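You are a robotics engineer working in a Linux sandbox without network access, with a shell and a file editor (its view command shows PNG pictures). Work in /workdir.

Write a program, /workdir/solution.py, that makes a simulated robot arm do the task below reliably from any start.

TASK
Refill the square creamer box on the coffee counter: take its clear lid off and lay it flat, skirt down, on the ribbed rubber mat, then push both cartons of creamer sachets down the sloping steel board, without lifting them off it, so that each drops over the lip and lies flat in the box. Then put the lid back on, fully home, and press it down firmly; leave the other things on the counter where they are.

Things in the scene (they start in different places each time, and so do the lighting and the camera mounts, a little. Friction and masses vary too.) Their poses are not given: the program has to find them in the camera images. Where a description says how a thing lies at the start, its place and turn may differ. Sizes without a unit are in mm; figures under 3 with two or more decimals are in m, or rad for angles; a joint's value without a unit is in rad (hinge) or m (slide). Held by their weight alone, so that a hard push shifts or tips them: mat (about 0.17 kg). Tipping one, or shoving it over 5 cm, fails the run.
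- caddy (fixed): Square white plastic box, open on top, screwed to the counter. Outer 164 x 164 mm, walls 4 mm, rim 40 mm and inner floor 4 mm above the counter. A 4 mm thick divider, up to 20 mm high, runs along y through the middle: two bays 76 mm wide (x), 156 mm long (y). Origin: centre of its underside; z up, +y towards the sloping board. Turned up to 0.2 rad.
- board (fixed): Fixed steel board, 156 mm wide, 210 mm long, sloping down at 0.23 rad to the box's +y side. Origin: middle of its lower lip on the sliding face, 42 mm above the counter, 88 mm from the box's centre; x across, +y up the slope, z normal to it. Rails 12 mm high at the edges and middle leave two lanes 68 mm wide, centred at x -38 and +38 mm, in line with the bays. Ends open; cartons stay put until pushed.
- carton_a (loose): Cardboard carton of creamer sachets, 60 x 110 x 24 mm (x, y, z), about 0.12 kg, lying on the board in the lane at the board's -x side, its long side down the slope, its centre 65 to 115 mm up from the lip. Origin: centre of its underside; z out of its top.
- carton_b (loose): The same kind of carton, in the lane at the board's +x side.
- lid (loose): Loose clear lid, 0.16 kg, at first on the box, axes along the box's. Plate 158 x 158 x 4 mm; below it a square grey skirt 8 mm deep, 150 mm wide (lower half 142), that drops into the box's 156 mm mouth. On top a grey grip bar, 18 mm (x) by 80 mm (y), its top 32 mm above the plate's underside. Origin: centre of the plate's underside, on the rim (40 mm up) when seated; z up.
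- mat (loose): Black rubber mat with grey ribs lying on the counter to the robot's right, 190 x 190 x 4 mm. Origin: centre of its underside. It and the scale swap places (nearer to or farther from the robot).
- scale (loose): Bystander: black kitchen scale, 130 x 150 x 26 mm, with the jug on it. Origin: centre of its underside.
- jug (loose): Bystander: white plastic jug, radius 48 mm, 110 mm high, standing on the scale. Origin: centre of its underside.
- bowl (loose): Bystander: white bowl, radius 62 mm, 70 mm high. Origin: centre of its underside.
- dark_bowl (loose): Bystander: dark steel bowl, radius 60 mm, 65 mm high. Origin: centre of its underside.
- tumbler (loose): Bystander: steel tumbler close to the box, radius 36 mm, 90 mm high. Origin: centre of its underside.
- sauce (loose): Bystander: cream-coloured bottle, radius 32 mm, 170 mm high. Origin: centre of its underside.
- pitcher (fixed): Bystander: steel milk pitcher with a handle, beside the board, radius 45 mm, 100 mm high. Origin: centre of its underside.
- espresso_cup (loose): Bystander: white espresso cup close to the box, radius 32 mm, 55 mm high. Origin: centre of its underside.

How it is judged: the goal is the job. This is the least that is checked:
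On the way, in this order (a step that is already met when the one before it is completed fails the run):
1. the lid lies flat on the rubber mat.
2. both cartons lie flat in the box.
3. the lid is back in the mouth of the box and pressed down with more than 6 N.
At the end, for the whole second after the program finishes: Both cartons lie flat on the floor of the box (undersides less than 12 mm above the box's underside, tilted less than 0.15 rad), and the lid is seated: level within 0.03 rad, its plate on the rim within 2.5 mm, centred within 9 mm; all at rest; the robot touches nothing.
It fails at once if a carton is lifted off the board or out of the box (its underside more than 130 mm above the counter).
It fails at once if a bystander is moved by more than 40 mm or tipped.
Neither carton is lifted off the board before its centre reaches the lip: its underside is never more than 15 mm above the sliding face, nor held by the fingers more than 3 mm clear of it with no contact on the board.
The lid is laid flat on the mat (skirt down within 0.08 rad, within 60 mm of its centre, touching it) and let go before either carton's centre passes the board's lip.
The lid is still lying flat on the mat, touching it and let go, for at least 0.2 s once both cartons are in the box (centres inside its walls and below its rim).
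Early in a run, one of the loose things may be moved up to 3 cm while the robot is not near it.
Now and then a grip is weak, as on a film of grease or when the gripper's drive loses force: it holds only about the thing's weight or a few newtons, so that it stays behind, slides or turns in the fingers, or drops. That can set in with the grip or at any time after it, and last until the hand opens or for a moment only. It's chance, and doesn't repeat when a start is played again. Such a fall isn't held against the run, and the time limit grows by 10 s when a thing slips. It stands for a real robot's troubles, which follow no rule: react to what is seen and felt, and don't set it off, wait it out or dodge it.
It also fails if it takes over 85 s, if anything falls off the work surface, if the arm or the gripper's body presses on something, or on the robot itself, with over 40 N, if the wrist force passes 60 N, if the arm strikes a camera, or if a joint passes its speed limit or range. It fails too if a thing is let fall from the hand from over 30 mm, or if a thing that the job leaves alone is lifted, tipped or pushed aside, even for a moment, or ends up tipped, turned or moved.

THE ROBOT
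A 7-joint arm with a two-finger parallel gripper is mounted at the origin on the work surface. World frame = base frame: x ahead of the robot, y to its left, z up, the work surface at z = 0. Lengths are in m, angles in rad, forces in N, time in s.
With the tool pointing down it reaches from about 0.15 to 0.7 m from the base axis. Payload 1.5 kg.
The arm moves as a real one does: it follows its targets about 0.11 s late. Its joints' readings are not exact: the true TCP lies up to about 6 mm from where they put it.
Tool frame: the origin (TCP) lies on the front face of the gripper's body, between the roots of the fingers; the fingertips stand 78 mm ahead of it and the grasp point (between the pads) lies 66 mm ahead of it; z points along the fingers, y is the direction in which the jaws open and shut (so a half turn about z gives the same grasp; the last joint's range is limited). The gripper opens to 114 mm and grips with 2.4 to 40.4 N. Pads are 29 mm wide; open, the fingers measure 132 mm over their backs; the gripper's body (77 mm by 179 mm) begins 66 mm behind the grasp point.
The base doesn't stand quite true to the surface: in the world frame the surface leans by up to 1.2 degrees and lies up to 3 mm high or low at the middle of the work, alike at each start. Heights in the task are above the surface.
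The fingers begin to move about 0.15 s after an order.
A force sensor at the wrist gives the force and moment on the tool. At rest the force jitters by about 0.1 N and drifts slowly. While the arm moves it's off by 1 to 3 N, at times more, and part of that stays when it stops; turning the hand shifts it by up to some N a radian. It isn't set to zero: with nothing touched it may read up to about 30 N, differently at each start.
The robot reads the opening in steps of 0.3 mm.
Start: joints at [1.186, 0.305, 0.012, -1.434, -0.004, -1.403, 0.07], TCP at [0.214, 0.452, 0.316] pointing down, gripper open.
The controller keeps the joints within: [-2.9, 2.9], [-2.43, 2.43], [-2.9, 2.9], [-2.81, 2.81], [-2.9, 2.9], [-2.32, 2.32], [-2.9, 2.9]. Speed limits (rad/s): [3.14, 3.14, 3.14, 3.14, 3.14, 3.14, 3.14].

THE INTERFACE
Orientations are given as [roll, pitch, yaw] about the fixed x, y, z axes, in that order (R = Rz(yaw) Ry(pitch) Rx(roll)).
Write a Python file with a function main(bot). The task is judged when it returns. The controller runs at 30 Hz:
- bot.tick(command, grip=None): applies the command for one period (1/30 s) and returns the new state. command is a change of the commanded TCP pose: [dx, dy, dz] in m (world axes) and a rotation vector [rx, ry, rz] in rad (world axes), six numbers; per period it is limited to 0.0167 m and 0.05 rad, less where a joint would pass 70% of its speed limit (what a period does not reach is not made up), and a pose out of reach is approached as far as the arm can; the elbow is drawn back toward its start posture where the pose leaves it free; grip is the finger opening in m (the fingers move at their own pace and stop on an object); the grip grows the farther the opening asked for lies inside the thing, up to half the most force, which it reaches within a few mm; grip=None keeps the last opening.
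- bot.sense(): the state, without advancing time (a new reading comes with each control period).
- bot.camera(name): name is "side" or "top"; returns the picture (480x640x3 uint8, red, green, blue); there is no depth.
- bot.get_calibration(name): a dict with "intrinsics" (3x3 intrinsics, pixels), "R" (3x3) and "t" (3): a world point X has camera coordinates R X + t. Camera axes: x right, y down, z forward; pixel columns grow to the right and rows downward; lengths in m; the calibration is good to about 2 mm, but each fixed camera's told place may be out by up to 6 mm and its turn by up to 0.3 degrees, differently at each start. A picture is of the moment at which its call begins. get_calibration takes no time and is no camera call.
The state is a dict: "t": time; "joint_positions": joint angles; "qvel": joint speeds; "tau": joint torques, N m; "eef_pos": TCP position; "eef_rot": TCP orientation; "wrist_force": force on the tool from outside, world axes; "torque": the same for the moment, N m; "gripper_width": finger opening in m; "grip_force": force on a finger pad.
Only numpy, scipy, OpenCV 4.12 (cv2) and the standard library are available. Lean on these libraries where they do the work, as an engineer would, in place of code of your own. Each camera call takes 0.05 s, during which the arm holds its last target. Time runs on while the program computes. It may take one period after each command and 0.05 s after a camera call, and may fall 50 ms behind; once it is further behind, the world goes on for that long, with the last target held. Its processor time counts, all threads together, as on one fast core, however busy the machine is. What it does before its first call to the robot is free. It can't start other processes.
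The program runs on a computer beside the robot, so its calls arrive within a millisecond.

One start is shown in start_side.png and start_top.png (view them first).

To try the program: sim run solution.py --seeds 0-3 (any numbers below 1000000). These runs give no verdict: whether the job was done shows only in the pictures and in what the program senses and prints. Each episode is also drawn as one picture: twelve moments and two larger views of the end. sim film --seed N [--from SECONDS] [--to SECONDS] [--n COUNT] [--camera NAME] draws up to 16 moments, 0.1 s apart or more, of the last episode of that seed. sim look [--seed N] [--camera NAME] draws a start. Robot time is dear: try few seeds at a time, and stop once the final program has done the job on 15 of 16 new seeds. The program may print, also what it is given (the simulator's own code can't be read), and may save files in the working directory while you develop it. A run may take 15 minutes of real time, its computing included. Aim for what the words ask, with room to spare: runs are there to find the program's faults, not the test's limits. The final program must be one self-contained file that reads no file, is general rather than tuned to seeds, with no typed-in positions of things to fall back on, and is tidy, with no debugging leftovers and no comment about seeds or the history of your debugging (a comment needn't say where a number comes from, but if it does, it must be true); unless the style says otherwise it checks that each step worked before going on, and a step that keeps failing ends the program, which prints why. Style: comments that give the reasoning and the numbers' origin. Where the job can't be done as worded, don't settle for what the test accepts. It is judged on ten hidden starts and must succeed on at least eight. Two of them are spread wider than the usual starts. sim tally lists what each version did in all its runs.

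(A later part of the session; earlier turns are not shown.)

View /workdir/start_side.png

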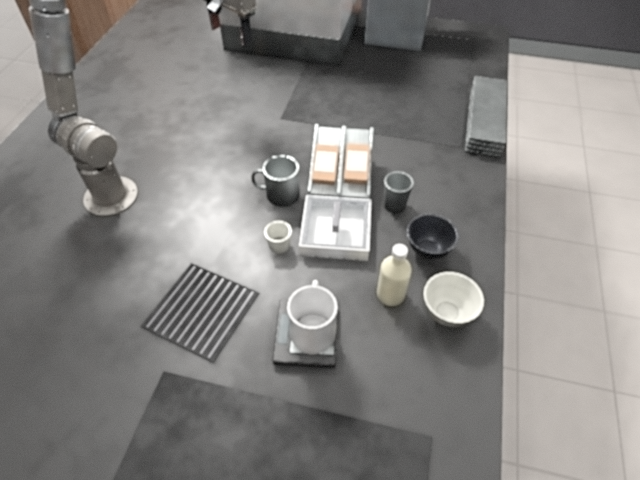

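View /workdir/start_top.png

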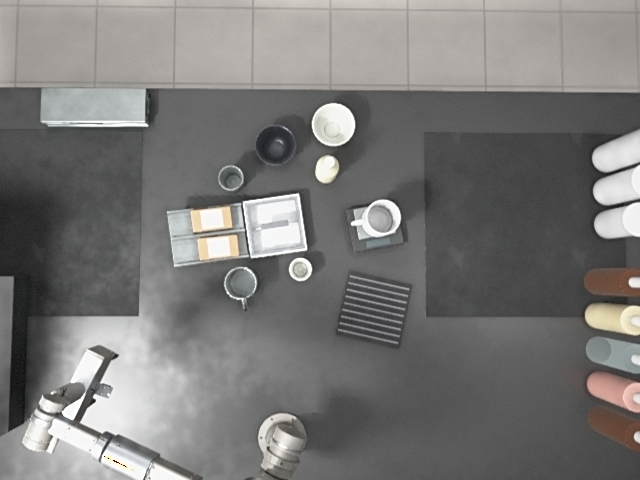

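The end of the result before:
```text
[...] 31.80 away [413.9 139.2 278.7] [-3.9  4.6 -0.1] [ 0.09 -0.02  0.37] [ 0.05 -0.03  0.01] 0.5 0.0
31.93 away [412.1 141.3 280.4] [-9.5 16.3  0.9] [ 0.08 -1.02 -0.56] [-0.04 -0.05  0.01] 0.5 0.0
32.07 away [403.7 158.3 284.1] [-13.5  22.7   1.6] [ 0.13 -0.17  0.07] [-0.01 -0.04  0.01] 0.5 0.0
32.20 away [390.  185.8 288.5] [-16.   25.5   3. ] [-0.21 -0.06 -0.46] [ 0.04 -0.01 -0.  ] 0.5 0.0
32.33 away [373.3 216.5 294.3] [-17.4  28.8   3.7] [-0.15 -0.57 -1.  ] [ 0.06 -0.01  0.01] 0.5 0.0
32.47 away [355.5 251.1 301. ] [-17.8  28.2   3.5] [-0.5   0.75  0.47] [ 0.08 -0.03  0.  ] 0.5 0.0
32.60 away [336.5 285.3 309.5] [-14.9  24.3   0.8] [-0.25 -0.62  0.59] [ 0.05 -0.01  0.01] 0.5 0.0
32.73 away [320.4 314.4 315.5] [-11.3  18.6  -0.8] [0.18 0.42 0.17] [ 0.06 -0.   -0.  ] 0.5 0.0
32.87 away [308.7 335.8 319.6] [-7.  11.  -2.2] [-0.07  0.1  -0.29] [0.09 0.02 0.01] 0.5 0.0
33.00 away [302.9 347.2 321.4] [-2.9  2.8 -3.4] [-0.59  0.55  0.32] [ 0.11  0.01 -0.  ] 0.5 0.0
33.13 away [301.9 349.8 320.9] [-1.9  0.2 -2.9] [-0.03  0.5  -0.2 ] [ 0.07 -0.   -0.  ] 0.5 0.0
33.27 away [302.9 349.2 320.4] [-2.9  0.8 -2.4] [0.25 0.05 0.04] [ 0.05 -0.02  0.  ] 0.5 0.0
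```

View /workdir/pics/film_21_0.png

```bash
cd /workdir; cat > dev/sh.py <<'E'
import pickle,sys,numpy as np,cv2
d=pickle.load(open(f'data/{sys.argv[1]}.pkl','rb'))
ks=sys.argv[2:]
rows=[]
for k in ks:
    p=d['pics'][k]
    rows.append(np.hstack([cv2.resize(p['top'][150:370,120:470],None,fx=2.4,fy=2.4,interpolation=cv2.INTER_CUBIC),cv2.resize(p['side'][70:370,100:420],(563,528),interpolation=cv2.INTER_CUBIC)]))
cv2.imwrite('pics/z.png',np.vstack(rows)[...,::-1])
E
python3 dev/sh.py e1 grip lift push1 end
```

View /workdir/pics/z.png

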